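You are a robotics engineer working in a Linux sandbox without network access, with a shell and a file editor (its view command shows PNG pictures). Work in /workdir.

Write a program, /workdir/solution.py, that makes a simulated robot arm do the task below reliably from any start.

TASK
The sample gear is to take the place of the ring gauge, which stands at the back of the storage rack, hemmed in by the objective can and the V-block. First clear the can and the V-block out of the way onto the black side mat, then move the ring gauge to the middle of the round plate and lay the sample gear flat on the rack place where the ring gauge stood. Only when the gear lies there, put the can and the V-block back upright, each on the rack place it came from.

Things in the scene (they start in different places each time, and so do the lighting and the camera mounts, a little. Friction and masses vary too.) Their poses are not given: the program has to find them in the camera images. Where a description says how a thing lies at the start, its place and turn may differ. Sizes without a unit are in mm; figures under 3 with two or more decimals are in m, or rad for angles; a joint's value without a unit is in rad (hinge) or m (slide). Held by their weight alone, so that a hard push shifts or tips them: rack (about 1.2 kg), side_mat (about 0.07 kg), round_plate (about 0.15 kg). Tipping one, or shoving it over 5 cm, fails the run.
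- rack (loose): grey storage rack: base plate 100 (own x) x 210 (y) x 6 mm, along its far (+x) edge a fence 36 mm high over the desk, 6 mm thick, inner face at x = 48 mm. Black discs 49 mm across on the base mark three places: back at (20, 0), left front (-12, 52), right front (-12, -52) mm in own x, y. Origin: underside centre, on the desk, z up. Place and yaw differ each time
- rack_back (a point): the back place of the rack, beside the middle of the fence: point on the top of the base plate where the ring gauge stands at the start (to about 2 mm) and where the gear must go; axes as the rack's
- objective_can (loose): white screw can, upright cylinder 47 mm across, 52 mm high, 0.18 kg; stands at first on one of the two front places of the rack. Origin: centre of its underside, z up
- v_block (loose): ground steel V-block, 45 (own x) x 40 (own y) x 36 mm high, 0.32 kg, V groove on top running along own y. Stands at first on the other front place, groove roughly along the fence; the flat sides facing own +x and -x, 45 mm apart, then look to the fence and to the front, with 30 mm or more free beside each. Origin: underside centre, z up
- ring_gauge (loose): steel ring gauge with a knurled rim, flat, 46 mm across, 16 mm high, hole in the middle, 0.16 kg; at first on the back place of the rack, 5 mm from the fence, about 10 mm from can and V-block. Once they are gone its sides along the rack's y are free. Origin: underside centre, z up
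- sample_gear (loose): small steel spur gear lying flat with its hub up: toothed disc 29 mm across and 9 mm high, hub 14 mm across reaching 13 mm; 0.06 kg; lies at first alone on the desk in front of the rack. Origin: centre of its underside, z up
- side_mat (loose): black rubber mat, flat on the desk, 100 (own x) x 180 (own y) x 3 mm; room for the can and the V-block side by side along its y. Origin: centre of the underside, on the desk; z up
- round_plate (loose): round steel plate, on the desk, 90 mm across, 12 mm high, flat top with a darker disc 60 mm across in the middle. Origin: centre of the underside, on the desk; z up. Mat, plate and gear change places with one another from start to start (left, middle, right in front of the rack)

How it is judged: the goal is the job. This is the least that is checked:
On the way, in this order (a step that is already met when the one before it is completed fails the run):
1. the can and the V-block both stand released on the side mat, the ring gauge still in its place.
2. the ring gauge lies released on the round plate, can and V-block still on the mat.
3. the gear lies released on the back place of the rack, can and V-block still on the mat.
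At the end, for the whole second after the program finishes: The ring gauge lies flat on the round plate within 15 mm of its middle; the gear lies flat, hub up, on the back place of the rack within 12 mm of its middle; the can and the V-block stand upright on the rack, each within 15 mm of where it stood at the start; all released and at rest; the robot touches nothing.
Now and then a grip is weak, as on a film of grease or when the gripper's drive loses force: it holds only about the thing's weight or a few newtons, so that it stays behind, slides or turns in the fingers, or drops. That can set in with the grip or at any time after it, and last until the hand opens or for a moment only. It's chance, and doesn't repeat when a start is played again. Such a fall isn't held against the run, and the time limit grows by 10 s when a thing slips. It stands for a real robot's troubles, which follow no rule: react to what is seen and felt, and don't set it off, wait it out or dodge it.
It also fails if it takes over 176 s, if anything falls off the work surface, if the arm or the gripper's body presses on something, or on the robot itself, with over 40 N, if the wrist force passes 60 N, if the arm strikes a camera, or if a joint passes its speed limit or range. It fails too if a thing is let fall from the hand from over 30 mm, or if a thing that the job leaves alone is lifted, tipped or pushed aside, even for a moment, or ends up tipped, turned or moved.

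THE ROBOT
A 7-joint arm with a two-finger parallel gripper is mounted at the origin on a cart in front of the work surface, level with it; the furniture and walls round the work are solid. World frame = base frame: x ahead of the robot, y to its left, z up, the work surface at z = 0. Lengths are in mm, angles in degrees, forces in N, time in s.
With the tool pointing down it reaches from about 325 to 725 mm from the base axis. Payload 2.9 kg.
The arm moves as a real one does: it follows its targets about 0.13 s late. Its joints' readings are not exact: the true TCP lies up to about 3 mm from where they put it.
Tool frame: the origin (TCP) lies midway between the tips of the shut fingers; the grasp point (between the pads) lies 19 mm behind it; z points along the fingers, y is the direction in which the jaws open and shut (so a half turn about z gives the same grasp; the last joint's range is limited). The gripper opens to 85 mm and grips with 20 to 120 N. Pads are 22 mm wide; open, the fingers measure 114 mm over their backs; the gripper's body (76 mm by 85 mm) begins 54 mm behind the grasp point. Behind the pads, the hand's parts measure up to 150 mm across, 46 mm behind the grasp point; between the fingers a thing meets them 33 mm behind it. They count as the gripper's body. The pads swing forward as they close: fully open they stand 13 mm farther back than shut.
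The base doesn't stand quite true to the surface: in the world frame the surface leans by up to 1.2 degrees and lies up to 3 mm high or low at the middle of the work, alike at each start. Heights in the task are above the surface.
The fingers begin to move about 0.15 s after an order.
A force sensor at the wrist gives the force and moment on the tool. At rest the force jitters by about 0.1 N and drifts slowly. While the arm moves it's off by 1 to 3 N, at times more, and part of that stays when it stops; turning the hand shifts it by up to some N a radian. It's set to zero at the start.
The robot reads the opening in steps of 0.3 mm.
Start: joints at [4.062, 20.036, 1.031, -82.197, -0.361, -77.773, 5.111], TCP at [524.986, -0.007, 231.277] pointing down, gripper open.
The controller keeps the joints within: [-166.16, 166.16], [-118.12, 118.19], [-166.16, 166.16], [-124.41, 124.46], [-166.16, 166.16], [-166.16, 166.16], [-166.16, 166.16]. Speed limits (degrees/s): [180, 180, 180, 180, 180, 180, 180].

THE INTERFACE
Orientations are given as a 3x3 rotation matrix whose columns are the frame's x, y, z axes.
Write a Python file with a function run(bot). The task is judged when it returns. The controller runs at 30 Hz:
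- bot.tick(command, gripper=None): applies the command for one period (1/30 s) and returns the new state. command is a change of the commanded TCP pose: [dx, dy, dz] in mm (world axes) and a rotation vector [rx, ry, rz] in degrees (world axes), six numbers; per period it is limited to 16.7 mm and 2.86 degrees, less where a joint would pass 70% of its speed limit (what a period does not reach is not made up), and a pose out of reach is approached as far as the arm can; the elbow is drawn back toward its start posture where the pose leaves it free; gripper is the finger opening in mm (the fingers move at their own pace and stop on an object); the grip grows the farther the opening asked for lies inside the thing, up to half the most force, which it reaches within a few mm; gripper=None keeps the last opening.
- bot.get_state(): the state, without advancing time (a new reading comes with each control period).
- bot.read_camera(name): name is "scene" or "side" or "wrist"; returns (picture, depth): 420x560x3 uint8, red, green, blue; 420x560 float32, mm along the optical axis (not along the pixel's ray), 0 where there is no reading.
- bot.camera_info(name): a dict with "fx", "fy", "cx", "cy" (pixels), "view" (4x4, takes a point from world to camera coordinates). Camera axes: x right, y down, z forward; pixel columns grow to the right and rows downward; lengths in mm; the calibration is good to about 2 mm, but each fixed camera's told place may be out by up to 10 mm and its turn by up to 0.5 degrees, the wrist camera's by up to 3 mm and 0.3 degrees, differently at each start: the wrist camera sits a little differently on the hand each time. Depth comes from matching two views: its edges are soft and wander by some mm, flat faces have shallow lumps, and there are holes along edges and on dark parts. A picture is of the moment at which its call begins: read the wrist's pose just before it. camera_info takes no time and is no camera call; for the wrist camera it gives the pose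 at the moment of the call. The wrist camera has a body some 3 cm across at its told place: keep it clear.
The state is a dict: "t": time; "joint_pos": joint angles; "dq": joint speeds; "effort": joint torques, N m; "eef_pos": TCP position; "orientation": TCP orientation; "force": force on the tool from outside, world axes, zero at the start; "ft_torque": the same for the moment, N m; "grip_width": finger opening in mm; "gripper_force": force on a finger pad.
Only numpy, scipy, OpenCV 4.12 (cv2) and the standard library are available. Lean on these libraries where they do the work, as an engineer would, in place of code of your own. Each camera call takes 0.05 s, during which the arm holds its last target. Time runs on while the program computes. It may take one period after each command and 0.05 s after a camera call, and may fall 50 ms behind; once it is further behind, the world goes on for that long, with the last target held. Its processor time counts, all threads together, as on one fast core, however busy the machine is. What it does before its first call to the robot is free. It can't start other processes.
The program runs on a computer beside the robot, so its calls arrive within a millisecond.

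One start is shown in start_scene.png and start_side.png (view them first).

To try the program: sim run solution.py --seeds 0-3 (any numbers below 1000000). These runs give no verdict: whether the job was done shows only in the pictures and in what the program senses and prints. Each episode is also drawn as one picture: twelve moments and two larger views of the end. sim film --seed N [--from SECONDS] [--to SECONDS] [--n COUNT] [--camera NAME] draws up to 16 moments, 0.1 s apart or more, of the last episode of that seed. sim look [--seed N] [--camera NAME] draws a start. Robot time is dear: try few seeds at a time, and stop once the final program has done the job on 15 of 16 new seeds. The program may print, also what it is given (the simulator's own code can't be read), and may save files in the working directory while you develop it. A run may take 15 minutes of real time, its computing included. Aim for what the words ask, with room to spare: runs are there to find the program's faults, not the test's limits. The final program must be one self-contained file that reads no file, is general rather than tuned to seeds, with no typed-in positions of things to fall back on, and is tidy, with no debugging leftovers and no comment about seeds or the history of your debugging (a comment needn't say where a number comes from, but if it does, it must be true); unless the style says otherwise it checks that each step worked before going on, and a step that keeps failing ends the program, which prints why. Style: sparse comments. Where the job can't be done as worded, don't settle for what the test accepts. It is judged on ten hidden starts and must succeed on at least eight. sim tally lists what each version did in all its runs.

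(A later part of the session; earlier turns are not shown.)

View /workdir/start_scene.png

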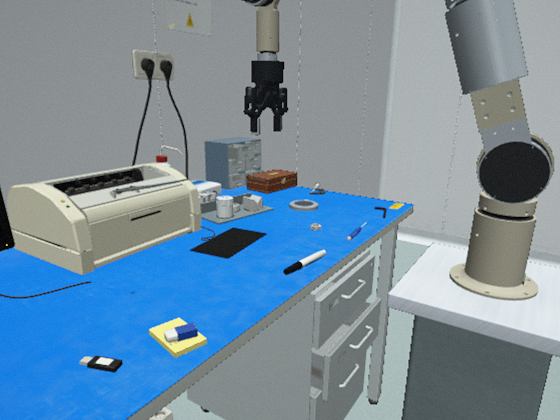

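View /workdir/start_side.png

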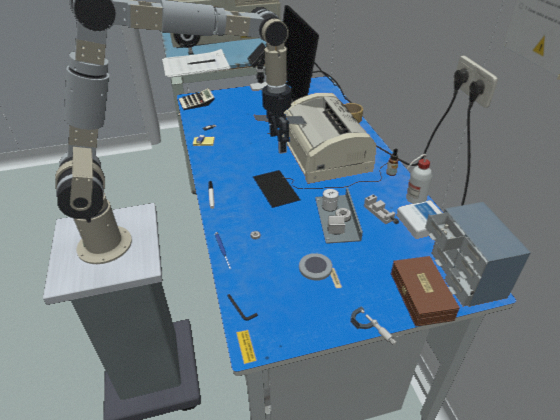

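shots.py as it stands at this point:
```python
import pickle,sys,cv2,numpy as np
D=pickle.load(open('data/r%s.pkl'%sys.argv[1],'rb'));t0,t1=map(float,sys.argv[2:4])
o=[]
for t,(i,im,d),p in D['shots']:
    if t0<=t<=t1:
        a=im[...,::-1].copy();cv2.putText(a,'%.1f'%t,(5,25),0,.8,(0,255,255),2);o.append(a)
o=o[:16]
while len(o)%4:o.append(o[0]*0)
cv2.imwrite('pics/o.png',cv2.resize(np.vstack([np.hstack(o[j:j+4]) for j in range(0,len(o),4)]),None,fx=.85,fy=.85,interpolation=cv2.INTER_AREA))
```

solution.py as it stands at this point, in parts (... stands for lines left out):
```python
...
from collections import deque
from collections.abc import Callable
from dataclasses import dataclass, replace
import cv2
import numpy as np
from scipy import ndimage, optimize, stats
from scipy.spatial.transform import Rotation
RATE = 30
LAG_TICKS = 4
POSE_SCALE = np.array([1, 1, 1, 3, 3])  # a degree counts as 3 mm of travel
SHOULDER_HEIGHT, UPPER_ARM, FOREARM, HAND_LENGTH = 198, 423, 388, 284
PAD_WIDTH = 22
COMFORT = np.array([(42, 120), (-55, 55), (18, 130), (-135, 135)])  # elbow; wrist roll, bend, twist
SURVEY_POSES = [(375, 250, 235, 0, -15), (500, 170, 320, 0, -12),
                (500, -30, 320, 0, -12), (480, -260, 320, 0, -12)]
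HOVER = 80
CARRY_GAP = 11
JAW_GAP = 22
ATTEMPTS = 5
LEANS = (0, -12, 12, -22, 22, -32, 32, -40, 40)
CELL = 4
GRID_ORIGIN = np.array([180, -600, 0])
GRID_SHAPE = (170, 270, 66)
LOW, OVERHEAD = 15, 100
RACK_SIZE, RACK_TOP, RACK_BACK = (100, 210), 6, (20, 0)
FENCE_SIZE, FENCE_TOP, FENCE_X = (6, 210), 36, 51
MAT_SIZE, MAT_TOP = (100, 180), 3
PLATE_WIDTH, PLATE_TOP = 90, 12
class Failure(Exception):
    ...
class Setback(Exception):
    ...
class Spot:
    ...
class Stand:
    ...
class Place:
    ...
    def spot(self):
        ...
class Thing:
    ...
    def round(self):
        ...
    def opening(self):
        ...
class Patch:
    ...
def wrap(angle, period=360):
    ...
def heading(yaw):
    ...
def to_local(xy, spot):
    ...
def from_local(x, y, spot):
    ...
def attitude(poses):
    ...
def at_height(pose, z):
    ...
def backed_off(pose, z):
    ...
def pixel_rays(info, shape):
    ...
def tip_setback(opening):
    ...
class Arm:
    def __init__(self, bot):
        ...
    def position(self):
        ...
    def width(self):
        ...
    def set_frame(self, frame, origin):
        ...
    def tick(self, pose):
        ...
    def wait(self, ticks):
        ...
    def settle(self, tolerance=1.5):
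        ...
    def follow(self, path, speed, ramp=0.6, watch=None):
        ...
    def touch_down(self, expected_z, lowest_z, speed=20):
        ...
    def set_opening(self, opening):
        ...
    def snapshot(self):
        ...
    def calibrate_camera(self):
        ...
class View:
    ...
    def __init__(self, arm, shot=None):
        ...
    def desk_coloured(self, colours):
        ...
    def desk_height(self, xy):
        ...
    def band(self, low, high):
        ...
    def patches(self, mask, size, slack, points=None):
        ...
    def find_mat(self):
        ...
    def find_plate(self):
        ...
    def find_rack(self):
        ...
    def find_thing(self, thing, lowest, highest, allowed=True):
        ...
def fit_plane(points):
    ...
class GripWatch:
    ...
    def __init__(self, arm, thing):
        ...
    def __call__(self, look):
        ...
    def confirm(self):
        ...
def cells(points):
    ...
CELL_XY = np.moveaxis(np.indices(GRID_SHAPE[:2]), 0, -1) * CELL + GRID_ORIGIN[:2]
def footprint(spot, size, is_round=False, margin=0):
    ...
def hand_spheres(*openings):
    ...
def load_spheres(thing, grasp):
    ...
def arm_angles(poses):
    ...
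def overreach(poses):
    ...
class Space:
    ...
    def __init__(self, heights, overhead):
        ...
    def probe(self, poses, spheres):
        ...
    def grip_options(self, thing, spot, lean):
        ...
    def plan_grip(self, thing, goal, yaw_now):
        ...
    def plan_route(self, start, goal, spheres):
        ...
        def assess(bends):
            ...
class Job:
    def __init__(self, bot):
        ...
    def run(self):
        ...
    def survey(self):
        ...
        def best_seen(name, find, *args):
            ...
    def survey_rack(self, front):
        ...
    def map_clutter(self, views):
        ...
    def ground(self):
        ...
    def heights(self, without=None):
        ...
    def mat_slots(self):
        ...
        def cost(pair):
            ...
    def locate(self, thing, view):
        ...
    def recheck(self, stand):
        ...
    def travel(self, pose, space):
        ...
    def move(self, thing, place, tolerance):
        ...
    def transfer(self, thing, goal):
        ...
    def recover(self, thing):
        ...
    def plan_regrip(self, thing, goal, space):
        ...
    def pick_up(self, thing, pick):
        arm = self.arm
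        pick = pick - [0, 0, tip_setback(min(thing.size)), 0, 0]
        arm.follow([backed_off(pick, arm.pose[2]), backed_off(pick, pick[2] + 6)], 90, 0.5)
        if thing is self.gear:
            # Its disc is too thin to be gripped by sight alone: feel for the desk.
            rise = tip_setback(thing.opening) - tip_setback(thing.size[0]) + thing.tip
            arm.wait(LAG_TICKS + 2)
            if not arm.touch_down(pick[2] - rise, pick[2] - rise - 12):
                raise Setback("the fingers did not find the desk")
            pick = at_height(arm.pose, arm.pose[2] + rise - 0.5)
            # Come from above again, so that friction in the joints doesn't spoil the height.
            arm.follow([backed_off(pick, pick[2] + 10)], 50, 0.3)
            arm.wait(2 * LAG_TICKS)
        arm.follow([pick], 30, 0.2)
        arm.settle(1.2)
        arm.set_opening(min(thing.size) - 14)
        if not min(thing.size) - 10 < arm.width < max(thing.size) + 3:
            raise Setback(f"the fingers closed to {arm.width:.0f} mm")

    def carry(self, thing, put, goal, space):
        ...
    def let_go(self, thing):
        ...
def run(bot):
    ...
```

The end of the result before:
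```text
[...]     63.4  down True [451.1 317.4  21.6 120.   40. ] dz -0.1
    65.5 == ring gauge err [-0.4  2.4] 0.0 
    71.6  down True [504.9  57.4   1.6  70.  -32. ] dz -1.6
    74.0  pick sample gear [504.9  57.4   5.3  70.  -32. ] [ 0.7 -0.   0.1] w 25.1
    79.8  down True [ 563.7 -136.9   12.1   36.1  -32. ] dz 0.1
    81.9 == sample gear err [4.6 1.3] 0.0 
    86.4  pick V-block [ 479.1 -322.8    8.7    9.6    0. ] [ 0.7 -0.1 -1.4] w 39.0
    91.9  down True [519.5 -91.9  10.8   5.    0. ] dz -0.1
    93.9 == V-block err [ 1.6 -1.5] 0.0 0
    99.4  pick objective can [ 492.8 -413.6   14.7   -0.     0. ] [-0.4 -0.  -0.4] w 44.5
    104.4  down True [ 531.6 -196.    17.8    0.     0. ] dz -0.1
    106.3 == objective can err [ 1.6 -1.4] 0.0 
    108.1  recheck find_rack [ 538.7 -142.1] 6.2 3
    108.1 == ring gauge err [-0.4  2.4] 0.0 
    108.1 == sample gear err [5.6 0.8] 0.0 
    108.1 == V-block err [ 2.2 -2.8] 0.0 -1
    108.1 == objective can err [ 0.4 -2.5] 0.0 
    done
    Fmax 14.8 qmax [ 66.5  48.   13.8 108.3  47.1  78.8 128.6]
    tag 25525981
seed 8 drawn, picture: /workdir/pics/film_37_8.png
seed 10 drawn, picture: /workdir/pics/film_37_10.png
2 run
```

```bash
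cd /workdir; sed -i 's/pick = at_height(arm.pose, arm.pose\[2\] + rise - 0.5)/pick = at_height(pick, arm.pose[2] + rise - 0.5)/' solution.py; cat solution.py | head -420; awk 'length>118' solution.py; wc -l solution.py
```

```bash
cd /workdir; tail -n +421 solution.py
```

```text
"""Puts the sample gear in the ring gauge's place on the storage rack.

Lengths are in mm and angles in degrees, in a frame that lies on the desk.
A hand pose is (x, y, z, yaw, lean); lean turns the hand about the axis of its jaws.
"""
from collections import deque
from collections.abc import Callable
from dataclasses import dataclass, replace

import cv2
import numpy as np
from scipy import ndimage, optimize, stats
from scipy.spatial.transform import Rotation

RATE = 30
LAG_TICKS = 4
POSE_SCALE = np.array([1, 1, 1, 3, 3])  # a degree counts as 3 mm of travel
SHOULDER_HEIGHT, UPPER_ARM, FOREARM, HAND_LENGTH = 198, 423, 388, 284
PAD_WIDTH = 22
COMFORT = np.array([(42, 120), (-55, 55), (18, 130), (-135, 135)])  # elbow; wrist roll, bend, twist

SURVEY_POSES = [(375, 250, 235, 0, -15), (500, 170, 320, 0, -12),
                (500, -30, 320, 0, -12), (480, -260, 320, 0, -12)]
HOVER = 80
CARRY_GAP = 11
JAW_GAP = 22
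ATTEMPTS = 5
LEANS = (0, -12, 12, -22, 22, -32, 32, -40, 40)

CELL = 4
GRID_ORIGIN = np.array([180, -600, 0])
GRID_SHAPE = (170, 270, 66)
LOW, OVERHEAD = 15, 100

RACK_SIZE, RACK_TOP, RACK_BACK = (100, 210), 6, (20, 0)
FENCE_SIZE, FENCE_TOP, FENCE_X = (6, 210), 36, 51
MAT_SIZE, MAT_TOP = (100, 180), 3
PLATE_WIDTH, PLATE_TOP = 90, 12


class Failure(Exception):
    """The job can't go on."""


class Setback(Exception):
    """An attempt went wrong and may be repeated."""


@dataclass
class Spot:
    xy: np.ndarray
    z: float
    yaw: float = 0.0


@dataclass(eq=False)
class Stand:
    """Something that things are put on, with the finder and the hand pose that show it."""
    find: Callable
    spot: Spot
    view_pose: np.ndarray
    radius: float


@dataclass
class Place:
    """A place that moves with its stand."""
    stand: Stand
    xy: tuple = (0, 0)
    yaw: float = 0.0

    @property
    def spot(self):
        base = self.stand.spot
        return Spot(from_local(*self.xy, base), base.z, base.yaw + self.yaw)


@dataclass(eq=False)
class Thing:
    name: str
    size: tuple
    height: float
    relief: float  # how far its upward faces reach below its top
    tip: float  # height of the fingertips over its underside when gripped
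    spot: Spot = None

    @property
    def round(self):
        return self.size[0] == self.size[1]

    @property
    def opening(self):
        return self.size[0] + JAW_GAP


@dataclass
class Patch:
    xy: np.ndarray
    yaw: float  # of the long side
    points: np.ndarray


def wrap(angle, period=360):
    return (angle + period / 2) % period - period / 2


def heading(yaw):
    return np.array([np.cos(np.radians(yaw)), np.sin(np.radians(yaw))])


def to_local(xy, spot):
    return (xy - spot.xy) @ np.column_stack([heading(spot.yaw), heading(spot.yaw + 90)])


def from_local(x, y, spot):
    return spot.xy + x * heading(spot.yaw) + y * heading(spot.yaw + 90)


def attitude(poses):
    angles = np.stack([np.full(np.shape(poses)[:-1], 180), poses[..., 4], poses[..., 3]], -1)
    return Rotation.from_euler("xyz", angles, degrees=True)


def at_height(pose, z):
    return np.r_[pose[:2], z, pose[3:]]


def backed_off(pose, z):
    """The pose drawn back along the fingers up to height z."""
    axis = attitude(pose).apply([0, 0, 1])
    return np.r_[pose[:3] + axis * (z - pose[2]) / axis[2], pose[3:]]


def pixel_rays(info, shape):
    """Each pixel's ray in world axes, of unit length along the optical axis."""
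    rows, columns = np.indices(shape)
    rays = np.dstack([(columns - info["cx"]) / info["fx"], (rows - info["cy"]) / info["fy"], np.ones(shape)])
    return rays @ info["pose"][:3, :3].T


def tip_setback(opening):
    return 13 * (opening / 85) ** 2.6


# ---------------------------------------------------------------- arm

class Arm:
    def __init__(self, bot):
        self.bot = bot
        self.state = bot.get_state()
        self.frame, self.origin = Rotation.identity(), np.zeros(3)
        self.pose = np.r_[self.state["eef_pos"], 0.0, 0.0]
        self.sent = np.array(self.state["eef_pos"]), Rotation.from_matrix(self.state["orientation"])
        self.trim, self.turn_trim = np.zeros(3), np.zeros(3)
        self.opening = 85
        self.camera_shift = np.zeros(3)
        self.forces = deque([np.array(self.state["force"])], maxlen=4)

    @property
    def position(self):
        return self.frame.inv().apply(self.state["eef_pos"] - self.origin)

    @property
    def width(self):
        return self.state["grip_width"]

    def set_frame(self, frame, origin):
        point = self.frame.apply(self.pose[:3]) + self.origin
        self.frame, self.origin = frame, origin
        self.pose[:3] = frame.inv().apply(point - origin)

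    def tick(self, pose):
        self.pose = np.array(pose, float)
        point = self.frame.apply(self.pose[:3] + self.trim) + self.origin
        turn = Rotation.from_rotvec(self.turn_trim) * self.frame * attitude(self.pose)
        step = np.r_[point - self.sent[0], (turn * self.sent[1].inv()).as_rotvec(degrees=True)]
        self.sent = point, turn
        self.state = self.bot.tick(step, self.opening)
        self.forces.append(np.array(self.state["force"]))

    def wait(self, ticks):
        for _ in range(ticks):
            self.tick(self.pose)

    def settle(self, tolerance=1.5):
        """Waits for the arm to arrive, trimming out its steady error."""
        self.wait(LAG_TICKS)
        calm = 0
        for _ in range(RATE):
            error = self.pose[:3] - self.position
            turn = self.frame * attitude(self.pose) * Rotation.from_matrix(self.state["orientation"]).inv()
            self.trim += 0.05 * np.clip(error, -4, 4)
            self.turn_trim += 0.05 * np.clip(turn.as_rotvec(), -0.01, 0.01)
            self.wait(1)
            calm = calm + 1 if np.linalg.norm(error) < tolerance else 0
            if calm == 4:
                return

    def follow(self, path, speed, ramp=0.6, watch=None):
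        """Runs along a list of poses; backs up and raises Setback if the force or the watch objects."""
        path = np.vstack([self.pose, path])
        steps = np.diff(path, axis=0) * POSE_SCALE
        arc = np.r_[0, np.cumsum(np.linalg.norm(steps, axis=1) + 1e-6)]
        pace = np.convolve(np.ones(int(arc[-1] / speed * RATE) + 1), np.hanning(int(ramp * RATE) + 2)[1:-1])
        along = np.cumsum(pace) / pace.sum() * arc[-1]
        poses = np.column_stack([np.interp(along, arc, column) for column in path.T])
        least = np.inf
        for i, pose in enumerate(poses):
            self.tick(pose)
            force = np.linalg.norm(self.forces[-1])
            least = min(least, force)
            blocked = force > least + 13
            trouble = "the hand met something" if blocked else watch and watch(i % 3 == 2)
            if trouble:
                back = 3 * LAG_TICKS if blocked else LAG_TICKS
                for earlier in poses[max(i - back, 0):i][::-1]:
                    self.tick(earlier)
                raise Setback(trouble)

    def touch_down(self, expected_z, lowest_z, speed=20):
        """Sinks until the hand or its load rests on something; tells whether it does."""
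        rest = np.mean(self.forces, axis=0)[2]
        while self.pose[2] > lowest_z:
            self.tick(self.pose - [0, 0, speed / RATE, 0, 0])
            threshold = 4 if self.position[2] < expected_z + 5 else 8
            if self.forces[-1][2] - rest > threshold:
                self.tick(at_height(self.pose, self.position[2] + 0.5))
                return True
        return False

    def set_opening(self, opening):
        self.opening = opening
        self.wait(6)
        widths = deque([self.width], maxlen=4)
        for _ in range(2 * RATE):
            self.wait(1)
            widths.append(self.width)
            if len(widths) == 4 and np.ptp(widths) < 0.4:
                return

    def snapshot(self):
        info = self.bot.camera_info("wrist")
        camera = np.linalg.inv(info["view"])
        camera[:3, 3] += self.bot.get_state()["orientation"] @ self.camera_shift
        return (dict(info, pose=camera), *self.bot.read_camera("wrist"))

    def calibrate_camera(self):
        """Corrects the camera's told place on the hand by where it sees the open pads."""
        state = self.bot.get_state()
        info, _, depth = self.snapshot()
        points = (pixel_rays(info, depth.shape) * depth[..., None])[depth > 0] + info["pose"][:3, 3]
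        x, y, z = ((points - state["eef_pos"]) @ state["orientation"]).T
        faces = []
        for side in (-1, 1):
            pad = (z > -45) & (z < -22) & (np.abs(side * y - self.width / 2 - 6) < 11)
            if pad.sum() < 200:
                return
            face = pad & (x > np.percentile(x[pad], 90) - 2.5)
            faces.append((np.median(x[face]), np.median(y[face])))
        self.camera_shift[:2] = np.clip([PAD_WIDTH / 2, 0] - np.mean(faces, axis=0), -6, 6)


# ---------------------------------------------------------------- seeing

class View:
    """A wrist picture as points, with heights taken over the desk seen in it."""

    def __init__(self, arm, shot=None):
        info, colour, self.depth = shot or arm.snapshot()
        self.rays = pixel_rays(info, self.depth.shape) @ arm.frame.as_matrix()
        self.eye = arm.frame.inv().apply(info["pose"][:3, 3] - arm.origin)
        self.colour = cv2.blur(colour, (3, 3)).astype(np.float32)

        depth = cv2.medianBlur(self.depth, 3)
        self.points = self.eye + self.rays * depth[..., None]
        x, y, z = np.moveaxis(self.points, -1, 0)
        self.valid = depth > 0
        kernel = np.ones((3, 3), np.uint8)
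        step = cv2.morphologyEx(z.astype(np.float32), cv2.MORPH_GRADIENT, kernel)
        self.smooth = self.valid & (step < 2 + depth / 80)
        self.on_hand = cv2.dilate((self.valid & (depth < 175)).astype(np.uint8), kernel, iterations=6) > 0

        near = (self.valid & (np.abs(z) < 15))[::4, ::4]
        points, colours = self.points[::4, ::4][near], self.colour[::4, ::4][near]
        if len(points) < 500:
            raise Setback("the desk is not in view")
        self.desk_colour = np.median(colours, axis=0)
        self.desk_points = points[self.desk_coloured(colours)]
        self.plane = fit_plane(self.desk_points)
        z -= self.plane[0] * x + self.plane[1] * y + self.plane[2]

    def desk_coloured(self, colours):
        return np.linalg.norm(colours - self.desk_colour, axis=-1) < 0.3 * np.linalg.norm(self.desk_colour)

    def desk_height(self, xy):
        return self.plane @ np.r_[xy, 1]

    def band(self, low, high):
        return self.smooth & (self.points[..., 2] > low) & (self.points[..., 2] < high)

    def patches(self, mask, size, slack, points=None):
        """The wholly visible patches of the mask that have the given size, best first."""
        points = self.points if points is None else points
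        mask = cv2.morphologyEx(mask.astype(np.uint8), cv2.MORPH_OPEN, np.ones((2, 2), np.uint8)) > 0
        count, labels, boxes, _ = cv2.connectedComponentsWithStats(ndimage.binary_closing(mask).astype(np.uint8))
        found = []
        for label in range(1, count):
            left, top, width, height, area = boxes[label]
            if area < 100 or min(left, top, mask.shape[1] - left - width, mask.shape[0] - top - height) < 3:
                continue
            inside = points[(labels == label) & mask]
            centre, sides, angle = cv2.minAreaRect(inside[:, :2].astype(np.float32))
            error = np.abs(np.sort(sides) - np.sort(size)).max()
            if error < slack:
                found.append((error, Patch(np.array(centre), angle + 90 * (sides[1] > sides[0]), inside)))
        return [patch for _, patch in sorted(found, key=lambda pair: pair[0])]

    def find_mat(self):
        z = self.points[..., 2]
        dark = self.colour.max(axis=-1) < 0.65 * self.desk_colour.max()
        mask = dark & ~self.desk_coloured(self.colour) & ~self.on_hand & (~self.valid | (np.abs(z - 2) < 2.8))
        mask = ndimage.binary_opening(ndimage.binary_closing(mask), iterations=3)
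        reach = (MAT_TOP + self.desk_height(self.eye[:2]) - self.eye[2]) / self.rays[..., 2]
        for patch in self.patches(mask, MAT_SIZE, 12, self.eye + self.rays * reach[..., None]):
            return Spot(patch.xy, MAT_TOP, wrap(patch.yaw + 90, 180))
        return None

    def find_plate(self):
        for patch in self.patches(self.band(PLATE_TOP - 3.5, PLATE_TOP + 4), (PLATE_WIDTH, PLATE_WIDTH), 8):
            return Spot(patch.xy, PLATE_TOP)
        return None

    def find_rack(self):
        for fence in self.patches(self.band(FENCE_TOP - 10, FENCE_TOP + 5), FENCE_SIZE, 12):
            yaw = wrap(fence.yaw + 90, 180)
            return Spot(fence.xy - FENCE_X * heading(yaw), RACK_TOP, yaw)
        return None

    def find_thing(self, thing, lowest, highest, allowed=True):
        """Where the thing stands right side up, its underside between the two heights, or None."""
        mask = self.band(lowest + thing.height - thing.relief - 3.5, highest + thing.height + 4) & allowed
        for patch in self.patches(mask, thing.size, 8):
            z = patch.points[:, 2]
            top = np.percentile(z, 90 if thing.relief else 50)
            if top - np.median(z) < thing.relief / 5 - 0.01:
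                continue
            if thing.round:
                return Spot(patch.xy, top - thing.height)
            ridges = patch.points[z > top - thing.relief / 3, :2] - patch.xy
            groove = min(patch.yaw, patch.yaw + 90, key=lambda side: np.abs(ridges @ heading(side)).mean())
            return Spot(patch.xy, top - thing.height, groove)
        return None


def fit_plane(points):
    terms = np.column_stack([points[:, :2], np.ones(len(points))])
    keep = np.ones(len(points), bool)
    for limit in (6, 3, 2, 1.5, 1.5):
        plane = np.linalg.lstsq(terms[keep], points[keep, 2], rcond=None)[0]
        keep = np.abs(points[:, 2] - terms @ plane) < limit
    return plane


class GripWatch:
    """Watches a grip by the fingers' opening and force, the wrist force and the depth of the thing's top."""

    def __init__(self, arm, thing):
        view = View(arm)
        top = thing.spot.z + thing.height
        near = np.linalg.norm(view.points[..., :2] - thing.spot.xy, axis=-1) < min(thing.size) / 2 - 3
        self.pixels = view.band(top - thing.relief - 3, top + 4) & near & (view.depth > 0)
        if self.pixels.sum() < 200:
            raise Setback("it is not between the fingers")
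        self.arm, self.width, self.depth = arm, arm.width, view.depth[self.pixels]
        self.free_force = None

    def __call__(self, look):
        """What is wrong with the grip, or None."""
        arm = self.arm
        if abs(arm.width - self.width) > 5:
            return "it left the fingers"
        if arm.state["gripper_force"] < 25:
            return "the grip is weak"
        if self.free_force is not None and np.linalg.norm((arm.forces[-1] - self.free_force)[:2]) > 6:
            return "it drags"
        if look:
            depth = arm.snapshot()[2][self.pixels]
            shift = np.abs(depth - self.depth)[depth > 0]
            if len(shift) < len(depth) / 4 or np.percentile(shift, 70) > 3:
                return "it slid in the fingers"
        return None

    def confirm(self):
        """Checks the grip with the arm at rest and the thing in the air."""
        if trouble := self(True):
            raise Setback(trouble)
        self.free_force = np.mean(self.arm.forces, axis=0)


# ---------------------------------------------------------------- map and planning

def cells(points):
    """Grid indices of points given as (x, y) or (x, y, z)."""
    n = points.shape[-1]
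    index = np.rint((points - GRID_ORIGIN[:n]) / CELL).astype(int)
    return tuple(np.clip(index[..., i], 0, GRID_SHAPE[i] - 1) for i in range(n))


CELL_XY = np.moveaxis(np.indices(GRID_SHAPE[:2]), 0, -1) * CELL + GRID_ORIGIN[:2]


def footprint(spot, size, is_round=False, margin=0):
    local = to_local(CELL_XY, spot)
    if is_round:
        return np.linalg.norm(local, axis=-1) < size[0] / 2 + margin
    return (np.abs(local) < np.array(size) / 2 + margin).all(axis=-1)


def hand_spheres(*openings):
    """The hand as spheres (x, y, z, radius) in the tool frame; all but the fingers are padded."""
830 solution.py
```

```text
    fingers = [(x, side * (opening / 2 + 7), -tip_setback(opening) - z, 7)
               for opening in openings for z in (7, 24, 41) for side in (-1, 1) for x in (-5, 5)]
    half, back = max(openings) / 2, tip_setback(max(openings))
    links = [(0, side * y, -z, 22) for side in (-1, 1) for y, z in ((half + 15, back + 68), (48, 100))]
    body = [(0, 0, -z, 46) for z in (115, 140, 165)] + [(0, 0, -z, 36) for z in (195, 225, 255)]
    camera = [(78, 16, -143, 24), (55, 10, -150, 22)]
    return np.array(fingers + links + body + camera, float)


def load_spheres(thing, grasp):
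    """The gripped thing as spheres in the tool frame."""
    radius = thing.size[0] / 2 - 6 if thing.round else np.hypot(*thing.size) / 2 - 8
    centres = np.array([np.r_[radius * heading(a), z - thing.tip]
                        for a in range(0, 360, 45) for z in {6, max(thing.height - 6, 6)}])
    return np.column_stack([attitude(grasp).inv().apply(centres), np.full(len(centres), 6)])


def arm_angles(poses):
    """Roughly the elbow and the three wrist angles for a list of poses, with the elbow straight up."""
    hand = attitude(poses)
    x, y, z = (poses[:, :3] - hand.apply([0, 0, HAND_LENGTH]) - [0, 0, SHOULDER_HEIGHT]).T
    span = np.sqrt(x * x + y * y + z * z)
    elbow = np.arccos(np.clip((span ** 2 - UPPER_ARM ** 2 - FOREARM ** 2) / (2 * UPPER_ARM * FOREARM), -1, 1))
    pitch = np.arccos(z / span) + np.arctan2(UPPER_ARM * np.sin(elbow), FOREARM + UPPER_ARM * np.cos(elbow))
    forearm = Rotation.from_euler("ZY", np.column_stack([np.arctan2(y, x), pitch]))
    roll, bend, _ = (forearm.inv() * hand).as_euler("ZYZ", degrees=True).T
    return np.column_stack([np.degrees(elbow), roll, bend, np.degrees(np.arctan2(y, x)) - poses[:, 3] - roll])


def overreach(poses):
    """By how many degrees poses lie outside the arm's comfortable range."""
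    angles = arm_angles(poses.reshape(-1, 5))
    return np.abs(angles - angles.clip(*COMFORT.T)).sum(axis=1).reshape(poses.shape[:-1])


class Space:
    """Free space among everything but the thing being moved."""

    def __init__(self, heights, overhead):
        self.heights = heights
        self.floor = ndimage.maximum_filter(np.where(heights < LOW, heights, 0), 3)
        levels = np.arange(GRID_SHAPE[2]) * CELL
        solid = overhead | ((heights[..., None] >= LOW) & (levels <= heights[..., None]))
        self.distance = ndimage.distance_transform_edt(~solid, CELL).astype(np.float32) - CELL / 2

    def probe(self, poses, spheres):
        """Per pose: the spheres' clearance, and the highest floor under the low ones."""
        flat = poses.reshape(-1, 5)
        centres = (attitude(flat).as_matrix() @ spheres[:, :3].T).transpose(0, 2, 1) + flat[:, None, :3]
        index = cells(centres)
        clearance = (self.distance[index] - spheres[:, 3]).min(axis=1)
        low = spheres[:, 2] > -20
        floor = self.floor[index[0][:, low], index[1][:, low]].max(axis=1)
        return clearance.reshape(poses.shape[:-1]), floor.reshape(poses.shape[:-1])

    def grip_options(self, thing, spot, lean):
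        """Poses for gripping the thing at a spot, one per yaw, and their costs."""
        bearing = np.degrees(np.arctan2(spot.xy[1], spot.xy[0]))
        yaws = bearing + wrap(spot.yaw + np.arange(0, 360, 10 if thing.round else 90) - bearing)
        # A leaning pad reaches down with one corner: raise it, and bring that corner toward the middle.
        corner = PAD_WIDTH / 2 * np.sin(np.radians(lean))
        z = spot.z + thing.tip + abs(corner)
        poses = np.array([np.r_[spot.xy - corner * heading(yaw), z, yaw, lean] for yaw in yaws])
        ways = np.array([np.linspace(pose, backed_off(pose, HOVER), 8) for pose in poses])
        clearance, floor = self.probe(ways, hand_spheres(thing.opening, min(thing.size)))
        clearance = clearance.min(axis=1)
        cost = np.maximum(14 - clearance, 0) ** 2 + 40 * np.maximum(floor[:, 0] + 2 - spot.z - thing.tip, 0)
        return poses, np.where((clearance > 2) & (overreach(ways).max(axis=1) == 0), cost, np.inf)

    def plan_grip(self, thing, goal, yaw_now):
        """The best poses for picking and for putting down, and the goal they serve, or None."""
        best, best_cost = None, np.inf
        for lean in LEANS:
            if best_cost <= 4 * abs(lean):
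                break
            picks, pick_cost = self.grip_options(thing, thing.spot, lean)
            places, place_cost = self.grip_options(thing, goal, lean)
            turn = np.abs(picks[:, None, 3] - yaw_now) + 2 * np.abs(picks[:, None, 3] - places[:, 3])
            cost = pick_cost[:, None] + place_cost + 4 * abs(lean) + 0.08 * turn
            if not thing.round:
                cost[np.indices(cost.shape).sum(axis=0) % 2 == 1] = np.inf
            i, j = np.unravel_index(cost.argmin(), cost.shape)
            if cost[i, j] < best_cost:
                best, best_cost = (picks[i], places[j], goal), cost[i, j]
        return best

    def plan_route(self, start, goal, spheres):
        """A Bezier curve that is clear of everything, and the highest floor along it, or None."""
        weights = stats.binom.pmf(np.arange(6), 5, np.linspace(0, 1, 44)[:, None])
        line = weights @ np.repeat([start, goal], 3, axis=0)
        ends = self.probe(np.array([start, goal]), spheres)[0] - 3.5

        def assess(bends):
            bends = bends.reshape(10, -1).T
            paths = np.repeat(line[None], len(bends), axis=0)
            paths[..., :2] += weights[:, 1:5] @ bends[:, :8].reshape(-1, 4, 2)
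            paths[..., 3] += bends[:, 8:] @ weights[:, 2:4].T
            clearance, floor = self.probe(paths, spheres)
            steps = np.linalg.norm(np.gradient(paths * POSE_SCALE, axis=1), axis=-1)
            gone = np.cumsum(np.linalg.norm(np.gradient(paths[..., :3], axis=1), axis=-1), axis=1)
            left = gone[:, -1:] - gone
            needed = np.minimum(ends[0] + 0.1 * gone, ends[1] + 0.1 * left).clip(max=8)
            strain = 3 * overreach(paths) * (np.minimum(gone, left) > 20)
            fault = (np.maximum(needed - clearance, 0) + strain).sum(axis=1)
            skims = (floor > RACK_TOP + 2) & (paths[..., 2] < HOVER - 20)
            risk = (steps * ((np.maximum(22 - clearance, 0) / 6) ** 2 + 3 * skims)).sum(axis=1)
            return paths, floor, fault, risk, steps.sum(axis=1) + risk + 300 * fault

        paths, floor, fault, risk, _ = assess(np.zeros(10))
        if fault[0] > 0 or risk[0] > 30:
            limits = np.r_[np.full(8, 400), 90, 90]
            rng = np.random.default_rng(0)
            first = rng.uniform(-1, 1, (80, 10)) * limits * np.linspace(0, 1, 80)[:, None]
            best = optimize.differential_evolution(
                lambda bends: assess(bends)[-1], optimize.Bounds(-limits, limits), init=first, rng=rng,
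                maxiter=50, tol=0.02, mutation=(0.4, 0.8), polish=False, vectorized=True, updating="deferred")
            paths, floor, fault, *_ = assess(best.x)
        return (paths[0], floor.max()) if fault[0] < 1 else None


# ---------------------------------------------------------------- the job

class Job:
    def __init__(self, bot):
        self.arm = Arm(bot)
        self.can = Thing("objective can", (47, 47), 52, 0, 14)
        self.block = Thing("V-block", (45, 40), 36, 13, 7)
        self.ring = Thing("ring gauge", (46, 46), 16, 0, 4)
        self.gear = Thing("sample gear", (29, 29), 13, 4, 1.5)
        self.things = (self.can, self.block, self.ring, self.gear)
        self.rack = self.mat = self.plate = None
        self.clutter = np.zeros(GRID_SHAPE[:2])
        self.overhead = np.zeros(GRID_SHAPE, bool)

    def run(self):
        self.survey()
        rack = self.rack.spot
        ends = {self.ring: Place(self.plate), self.gear: Place(self.rack, RACK_BACK)}
        slots = self.mat_slots()
        for thing, _ in reversed(slots):
            ends[thing] = Place(self.rack, to_local(thing.spot.xy, rack), thing.spot.yaw - rack.yaw)

        for thing, slot in slots:
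            self.move(thing, slot, 9)
        for thing, end in ends.items():
            self.move(thing, end, 6)

        seen = self.recheck(self.rack)
        for thing in (self.gear, self.can, self.block):
            if thing not in seen:
                raise Failure(f"the {thing.name} does not stand on the rack")
        for thing, end in ends.items():
            self.move(thing, end, 9)

    def survey(self):
        arm = self.arm
        arm.calibrate_camera()
        shots = []
        for pose in SURVEY_POSES:
            arm.follow([pose], 220)
            arm.settle()
            shots.append(arm.snapshot())
        plane = fit_plane(np.vstack([View(arm, shot).desk_points for shot in shots]))
        normal = np.r_[-plane[:2], 1]
        arm.set_frame(Rotation.align_vectors([normal], [[0, 0, 1]])[0], np.array([0, 0, plane[2]]))
        views = [View(arm, shot) for shot in shots]

        def best_seen(name, find, *args):
            seen = [(spot, np.array(pose, float)) for view, pose in zip(views, SURVEY_POSES)
                    if (spot := find(view, *args))]
            if not seen:
                raise Failure(f"the {name} is nowhere to be seen")
            return min(seen, key=lambda pair: abs(pair[0].xy[1] - pair[1][1]))

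        self.mat = Stand(View.find_mat, *best_seen("side mat", View.find_mat), np.hypot(*MAT_SIZE) / 2)
        self.plate = Stand(View.find_plate, *best_seen("round plate", View.find_plate), PLATE_WIDTH / 2)
        self.gear.spot = replace(best_seen(self.gear.name, View.find_thing, self.gear, 0, 0)[0], z=0)
        front = [best_seen(thing.name, View.find_thing, thing, RACK_TOP, RACK_TOP)[0].xy
                 for thing in (self.can, self.block)]
        self.survey_rack(np.mean(front, axis=0))
        self.map_clutter(views)

    def survey_rack(self, front):
        things = (self.can, self.block, self.ring)
        for stand_off in (55, 75, 40):
            pose = np.array([front[0] - stand_off, front[1], 150, 0, -8])
            self.arm.follow([pose], 220)
            self.arm.settle()
            view = View(self.arm)
            rack = view.find_rack()
            if rack is None:
                continue
            on_rack = footprint(rack, RACK_SIZE)[cells(view.points[..., :2])]
            spots = [view.find_thing(thing, RACK_TOP, RACK_TOP, on_rack) for thing in things]
            if all(spots):
                for thing, spot in zip(things, spots):
                    thing.spot = replace(spot, z=RACK_TOP)
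                self.rack = Stand(View.find_rack, rack, pose, np.hypot(*RACK_SIZE) / 2)
                return
        raise Failure("the rack with can, V-block and ring gauge can't be made out")

    def map_clutter(self, views):
        """Maps what is no part of the job: heights on the desk, and voxels for what is high above it."""
        for view in views:
            points = view.points[view.smooth & ~view.on_hand]
            tall = points[:, 2] > OVERHEAD
            np.maximum.at(self.clutter, cells(points[~tall, :2]), points[~tall, 2])
            for below in range(0, 16, CELL):
                self.overhead[cells(points[tall] - [0, 0, below])] = True
        self.clutter = ndimage.median_filter(self.clutter, 3)
        self.clutter[(self.clutter < 2.5)
                     | footprint(self.gear.spot, self.gear.size, True, 8)
                     | footprint(self.plate.spot, (PLATE_WIDTH,), True, 8)
                     | footprint(self.mat.spot, MAT_SIZE, margin=6)
                     | footprint(self.rack.spot, RACK_SIZE, margin=16)] = 0

    def ground(self):
        ground, rack = self.clutter.copy(), self.rack.spot
        ground[footprint(self.mat.spot, MAT_SIZE)] = MAT_TOP
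        ground[footprint(self.plate.spot, (PLATE_WIDTH,), True)] = PLATE_TOP
        ground[footprint(rack, RACK_SIZE)] = RACK_TOP
        ground[footprint(replace(rack, xy=from_local(FENCE_X, 0, rack)), FENCE_SIZE)] = FENCE_TOP
        return ground

    def heights(self, without=None):
        heights = self.ground()
        for thing in self.things:
            if thing is not without:
                heights[footprint(thing.spot, thing.size, thing.round)] = thing.spot.z + thing.height
        return heights

    def mat_slots(self):
        """A slot each for can and block, clear of what overhangs the mat; the farther one first."""
        free = ndimage.distance_transform_edt(~self.overhead.any(axis=2), CELL)

        def cost(pair):
            crowding = sum(max(75 - free[cells(slot.spot.xy)], 0) for slot in pair)
            return crowding + 0.2 * np.abs(np.array([slot.xy for slot in pair]) - [(0, -45), (0, 45)]).sum()

        along = (8, 25, 45, 56)
        slots = min(([Place(self.mat, (x, -right)), Place(self.mat, (x, left))]
                     for x in (0, -14, 14) for right in along for left in along if left + right > 60), key=cost)
        pairs = zip(sorted((self.can, self.block), key=lambda thing: thing.spot.xy[1]), slots)
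        return sorted(pairs, key=lambda pair: -np.linalg.norm(pair[1].spot.xy - self.rack.spot.xy))

    def locate(self, thing, view):
        """Updates the thing's spot from a view; tells whether it was found."""
        unexplained = np.abs(view.points[..., 2] - self.heights(thing)[cells(view.points[..., :2])]) > 4
        near = np.linalg.norm(view.points[..., :2] - thing.spot.xy, axis=-1) < 130
        spot = view.find_thing(thing, 0, PLATE_TOP, unexplained & near)
        if spot is None:
            return False
        level = self.ground()[cells(spot.xy)]
        thing.spot = replace(spot, z=level) if abs(level - spot.z) < 2.5 else spot
        return True

    def recheck(self, stand):
        """Measures a stand afresh, and the things on and around it; returns those it saw."""
        self.travel(stand.view_pose, Space(self.heights(), self.overhead))
        view = View(self.arm)
        stand.spot = stand.find(view) or stand.spot
        return [thing for thing in self.things
                if np.linalg.norm(thing.spot.xy - stand.spot.xy) < stand.radius + 60 and self.locate(thing, view)]

    def travel(self, pose, space):
        route = space.plan_route(self.arm.pose, pose, hand_spheres(self.arm.opening))
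        if route is None:
            raise Failure("there is no free way for the hand")
        self.arm.follow(route[0], 220)
        self.arm.settle()

    def move(self, thing, place, tolerance):
        """Brings the thing to a place, going by where it is seen after every attempt."""
        aim_off = np.zeros(2)
        for attempt in range(ATTEMPTS + 1):
            goal = place.spot
            if np.linalg.norm(thing.spot.xy - goal.xy) < tolerance + attempt / 2 and abs(thing.spot.z - goal.z) < 3:
                return
            if attempt == ATTEMPTS:
                raise Failure(f"the {thing.name} did not reach its place in {ATTEMPTS} attempts")
            try:
                self.transfer(thing, replace(goal, xy=goal.xy - aim_off))
                miss = thing.spot.xy - goal.xy
                if np.linalg.norm(miss) < 12:
                    aim_off += miss / 2
            except Setback as setback:
                print(f"{thing.name}: {setback}")
                self.recover(thing)

    def transfer(self, thing, goal):
        arm = self.arm
        space = Space(self.heights(thing), self.overhead)
        grip = space.plan_grip(thing, goal, arm.pose[3]) or self.plan_regrip(thing, goal, space)
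        pick, put, goal = grip
        arm.opening = thing.opening
        self.travel(backed_off(pick, HOVER), space)

        view, expected = View(arm), thing.spot
        self.locate(thing, view)
        pick[:2] += thing.spot.xy - expected.xy
        pick[2] += thing.spot.z - expected.z + view.desk_height(thing.spot.xy)
        pick[3] += wrap(thing.spot.yaw - expected.yaw, 90)
        self.pick_up(thing, pick)
        self.carry(thing, put, goal, space)
        self.let_go(thing)

        view = View(arm)
        if thing is self.ring:
            self.plate.spot = view.find_plate() or self.plate.spot
        if not self.locate(thing, view):
            raise Setback("it is not seen where it was put")

    def recover(self, thing):
        """Lets go, finds the thing again and measures any stand that it may have shoved."""
        arm = self.arm
        self.let_go(thing)
        found = self.locate(thing, View(arm))
        for stand in (self.plate, self.mat, self.rack):
            if np.linalg.norm(thing.spot.xy - stand.spot.xy) < stand.radius + 45:
                found |= thing in self.recheck(stand)
        for pose in sorted(SURVEY_POSES, key=lambda pose: abs(pose[1] - thing.spot.xy[1]))[:2]:
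            if not found:
                self.travel(np.array(pose, float), Space(self.heights(), self.overhead))
                found = self.locate(thing, View(arm))
        if not found:
            raise Failure(f"the {thing.name} is lost or has fallen over")

    def plan_regrip(self, thing, goal, space):
        """The first leg of a move by way of the open desk, for when no one grip suits both ends."""
        free = ndimage.distance_transform_edt((space.heights == 0) & ~self.overhead.any(axis=2), CELL)
        options = CELL_XY[::5, ::5][free[::5, ::5] > 50].astype(float)
        options = options[(np.abs(options - [500, -80]) < [80, 280]).all(axis=1)]
        detour = np.linalg.norm(options - goal.xy, axis=1) + np.linalg.norm(options - thing.spot.xy, axis=1)
        for xy in options[np.argsort(detour)[:30:2]]:
            rest = Spot(xy, 0, goal.yaw)
            grip = space.plan_grip(thing, rest, self.arm.pose[3])
            if grip and space.plan_grip(replace(thing, spot=rest), goal, 0):
                return grip
        raise Failure(f"no grip on the {thing.name} leaves room for the hand")

    def pick_up(self, thing, pick):
        arm = self.arm
        pick = pick - [0, 0, tip_setback(min(thing.size)), 0, 0]
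        arm.follow([backed_off(pick, arm.pose[2]), backed_off(pick, pick[2] + 6)], 90, 0.5)
        if thing is self.gear:
            # Its disc is too thin to be gripped by sight alone: feel for the desk.
            rise = tip_setback(thing.opening) - tip_setback(thing.size[0]) + thing.tip
            arm.wait(LAG_TICKS + 2)
            if not arm.touch_down(pick[2] - rise, pick[2] - rise - 12):
                raise Setback("the fingers did not find the desk")
            pick = at_height(pick, arm.pose[2] + rise - 0.5)
            # Come from above again, so that friction in the joints doesn't spoil the height.
            arm.follow([backed_off(pick, pick[2] + 10)], 50, 0.3)
            arm.wait(2 * LAG_TICKS)
        arm.follow([pick], 30, 0.2)
        arm.settle(1.2)
        arm.set_opening(min(thing.size) - 14)
        if not min(thing.size) - 10 < arm.width < max(thing.size) + 3:
            raise Setback(f"the fingers closed to {arm.width:.0f} mm")

    def carry(self, thing, put, goal, space):
        """Carries the thing slowly and just above the desk, and sets it down early if the grip fails."""
        arm = self.arm
        over = arm.position[2] - thing.spot.z
        spheres = np.vstack([hand_spheres(thing.opening, min(thing.size)), load_spheres(thing, arm.pose)])
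        watch = GripWatch(arm, thing)
        level = max(thing.spot.z, goal.z) + CARRY_GAP
        while True:
            route = space.plan_route(at_height(arm.pose, level + over), at_height(put, level + over), spheres)
            if route and route[1] + CARRY_GAP < level + 1:
                break
            level = route[1] + CARRY_GAP if route else level + 18
            if level > HOVER:
                raise Setback("there is no free way to carry it")

        offset = to_local(thing.spot.xy, Spot(arm.pose[:2], 0, arm.pose[3]))
        try:
            arm.follow(route[0][:1], 50, 0.3)
            arm.settle(2.5)
            watch.confirm()
            arm.follow(route[0], 160, watch=watch)
            arm.settle()
            watch.confirm()
        except Setback:
            arm.wait(2 * LAG_TICKS)
            thing.spot = replace(thing.spot, xy=from_local(*offset, Spot(arm.pose[:2], 0, arm.pose[3])))
            if abs(arm.width - watch.width) < 5:
                # The fingers must still be able to open above any edge that lies beside them.
                floor = space.probe(arm.pose, spheres)[1]
                arm.touch_down(floor + over, floor + over + max(4 - thing.tip, 0))
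            raise
        thing.spot = replace(goal)
        if not arm.touch_down(goal.z + over, goal.z + over - 12):
            raise Setback("it was not felt to land")

    def let_go(self, thing):
        arm = self.arm
        arm.set_opening(thing.opening)
        if arm.pose[2] < HOVER - 10:
            arm.follow([backed_off(arm.pose, HOVER)], 110)
            arm.settle(3)


def run(bot):
    try:
        Job(bot).run()
    except (Failure, Setback) as reason:
        print(f"stopped: {reason}")
    else:
        print("done")
```

```bash
cd /workdir; python3 - <<'E'
s=open('solution.py').read()
def rep(a,b):
    global s
    assert s.count(a)==1,(a,s.count(a)); s=s.replace(a,b)
rep("if top - np.median(z) < thing.relief / 5 - 0.01:","if thing.relief and top - np.median(z) < thing.relief / 5:")
rep("HOVER = 80\n","REGRIP_AREA = np.array([(420, -360), (580, 200)])\nHOVER = 80\n")
rep("options[(np.abs(options - [500, -80]) < [80, 280]).all(axis=1)]","options[((options > REGRIP_AREA[0]) & (options < REGRIP_AREA[1])).all(axis=1)]")
rep('''        self.locate(thing, view)
        pick[:2]''','''        if self.locate(thing, view) and np.linalg.norm(thing.spot.xy - expected.xy) > 12:
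            raise Setback("it is not where it was")
        pick[:2]''')
rep('''        grip = space.plan_grip(thing, goal, arm.pose[3]) or self.plan_regrip(thing, goal, space)
        pick, put, goal = grip
''','''        pick, put, goal = space.plan_grip(thing, goal, arm.pose[3]) or self.plan_regrip(thing, goal, space)
''')
open('solution.py','w').write(s)
E
sim run solution.py --seeds 100-107 | tee log1.txt | grep -v drawn
cat > mont.py <<'E'
import cv2,sys,re,numpy as np
o=[]
for s,f in re.findall(r'seed (\d+) drawn, picture: (\S+)',open(sys.argv[1]).read()):
    im=cv2.imread(f)[675:];a=np.hstack([im[:330,60:540],im[120:450,740:1160]]);cv2.putText(a,s,(5,320),0,1,(0,255,255),2);o.append(a)
cv2.imwrite('pics/o.png',np.vstack([np.hstack(o[j:j+2]) for j in range(0,len(o),2)]))
E
python3 mont.py log1.txt
```

View /workdir/pics/o.png

```text
seed 100: ran (97.75 s, 3.55 s of it while the program computed)
  peaks (forces smoothed over 0.04 s; joint_speed as a share of its limit): {'wrist_N': 17.1, 'joint_speed': 0.37}
  printed:
    done
seed 101: ran (100.47 s, 4.34 s of it while the program computed)
  peaks (forces smoothed over 0.04 s; joint_speed as a share of its limit): {'wrist_N': 15.95, 'joint_speed': 0.35}
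  printed:
    done
seed 102: ran (105.61 s, 4.78 s of it while the program computed)
  peaks (forces smoothed over 0.04 s; joint_speed as a share of its limit): {'wrist_N': 16.42, 'joint_speed': 0.37}
  printed:
    ring gauge: it left the fingers
    done
seed 103: ran (98.44 s, 3.59 s of it while the program computed)
  peaks (forces smoothed over 0.04 s; joint_speed as a share of its limit): {'wrist_N': 16.67, 'joint_speed': 0.37}
  printed:
    done
seed 104: ran (97.81 s, 3.19 s of it while the program computed)
  peaks (forces smoothed over 0.04 s; joint_speed as a share of its limit): {'wrist_N': 14.47, 'joint_speed': 0.31}
  printed:
    done
seed 105: ran (101.57 s, 4.42 s of it while the program computed)
  peaks (forces smoothed over 0.04 s; joint_speed as a share of its limit): {'wrist_N': 13.34, 'joint_speed': 0.37}
  printed:
    done
seed 106: ran (117.69 s, 6.92 s of it while the program computed)
  peaks (forces smoothed over 0.04 s; joint_speed as a share of its limit): {'wrist_N': 13.9, 'joint_speed': 0.31}
  printed:
    done
seed 107: ran (98.82 s, 4.07 s of it while the program computed)
  peaks (forces smoothed over 0.04 s; joint_speed as a share of its limit): {'wrist_N': 15.13, 'joint_speed': 0.36}
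  printed:
    done
8 run
```

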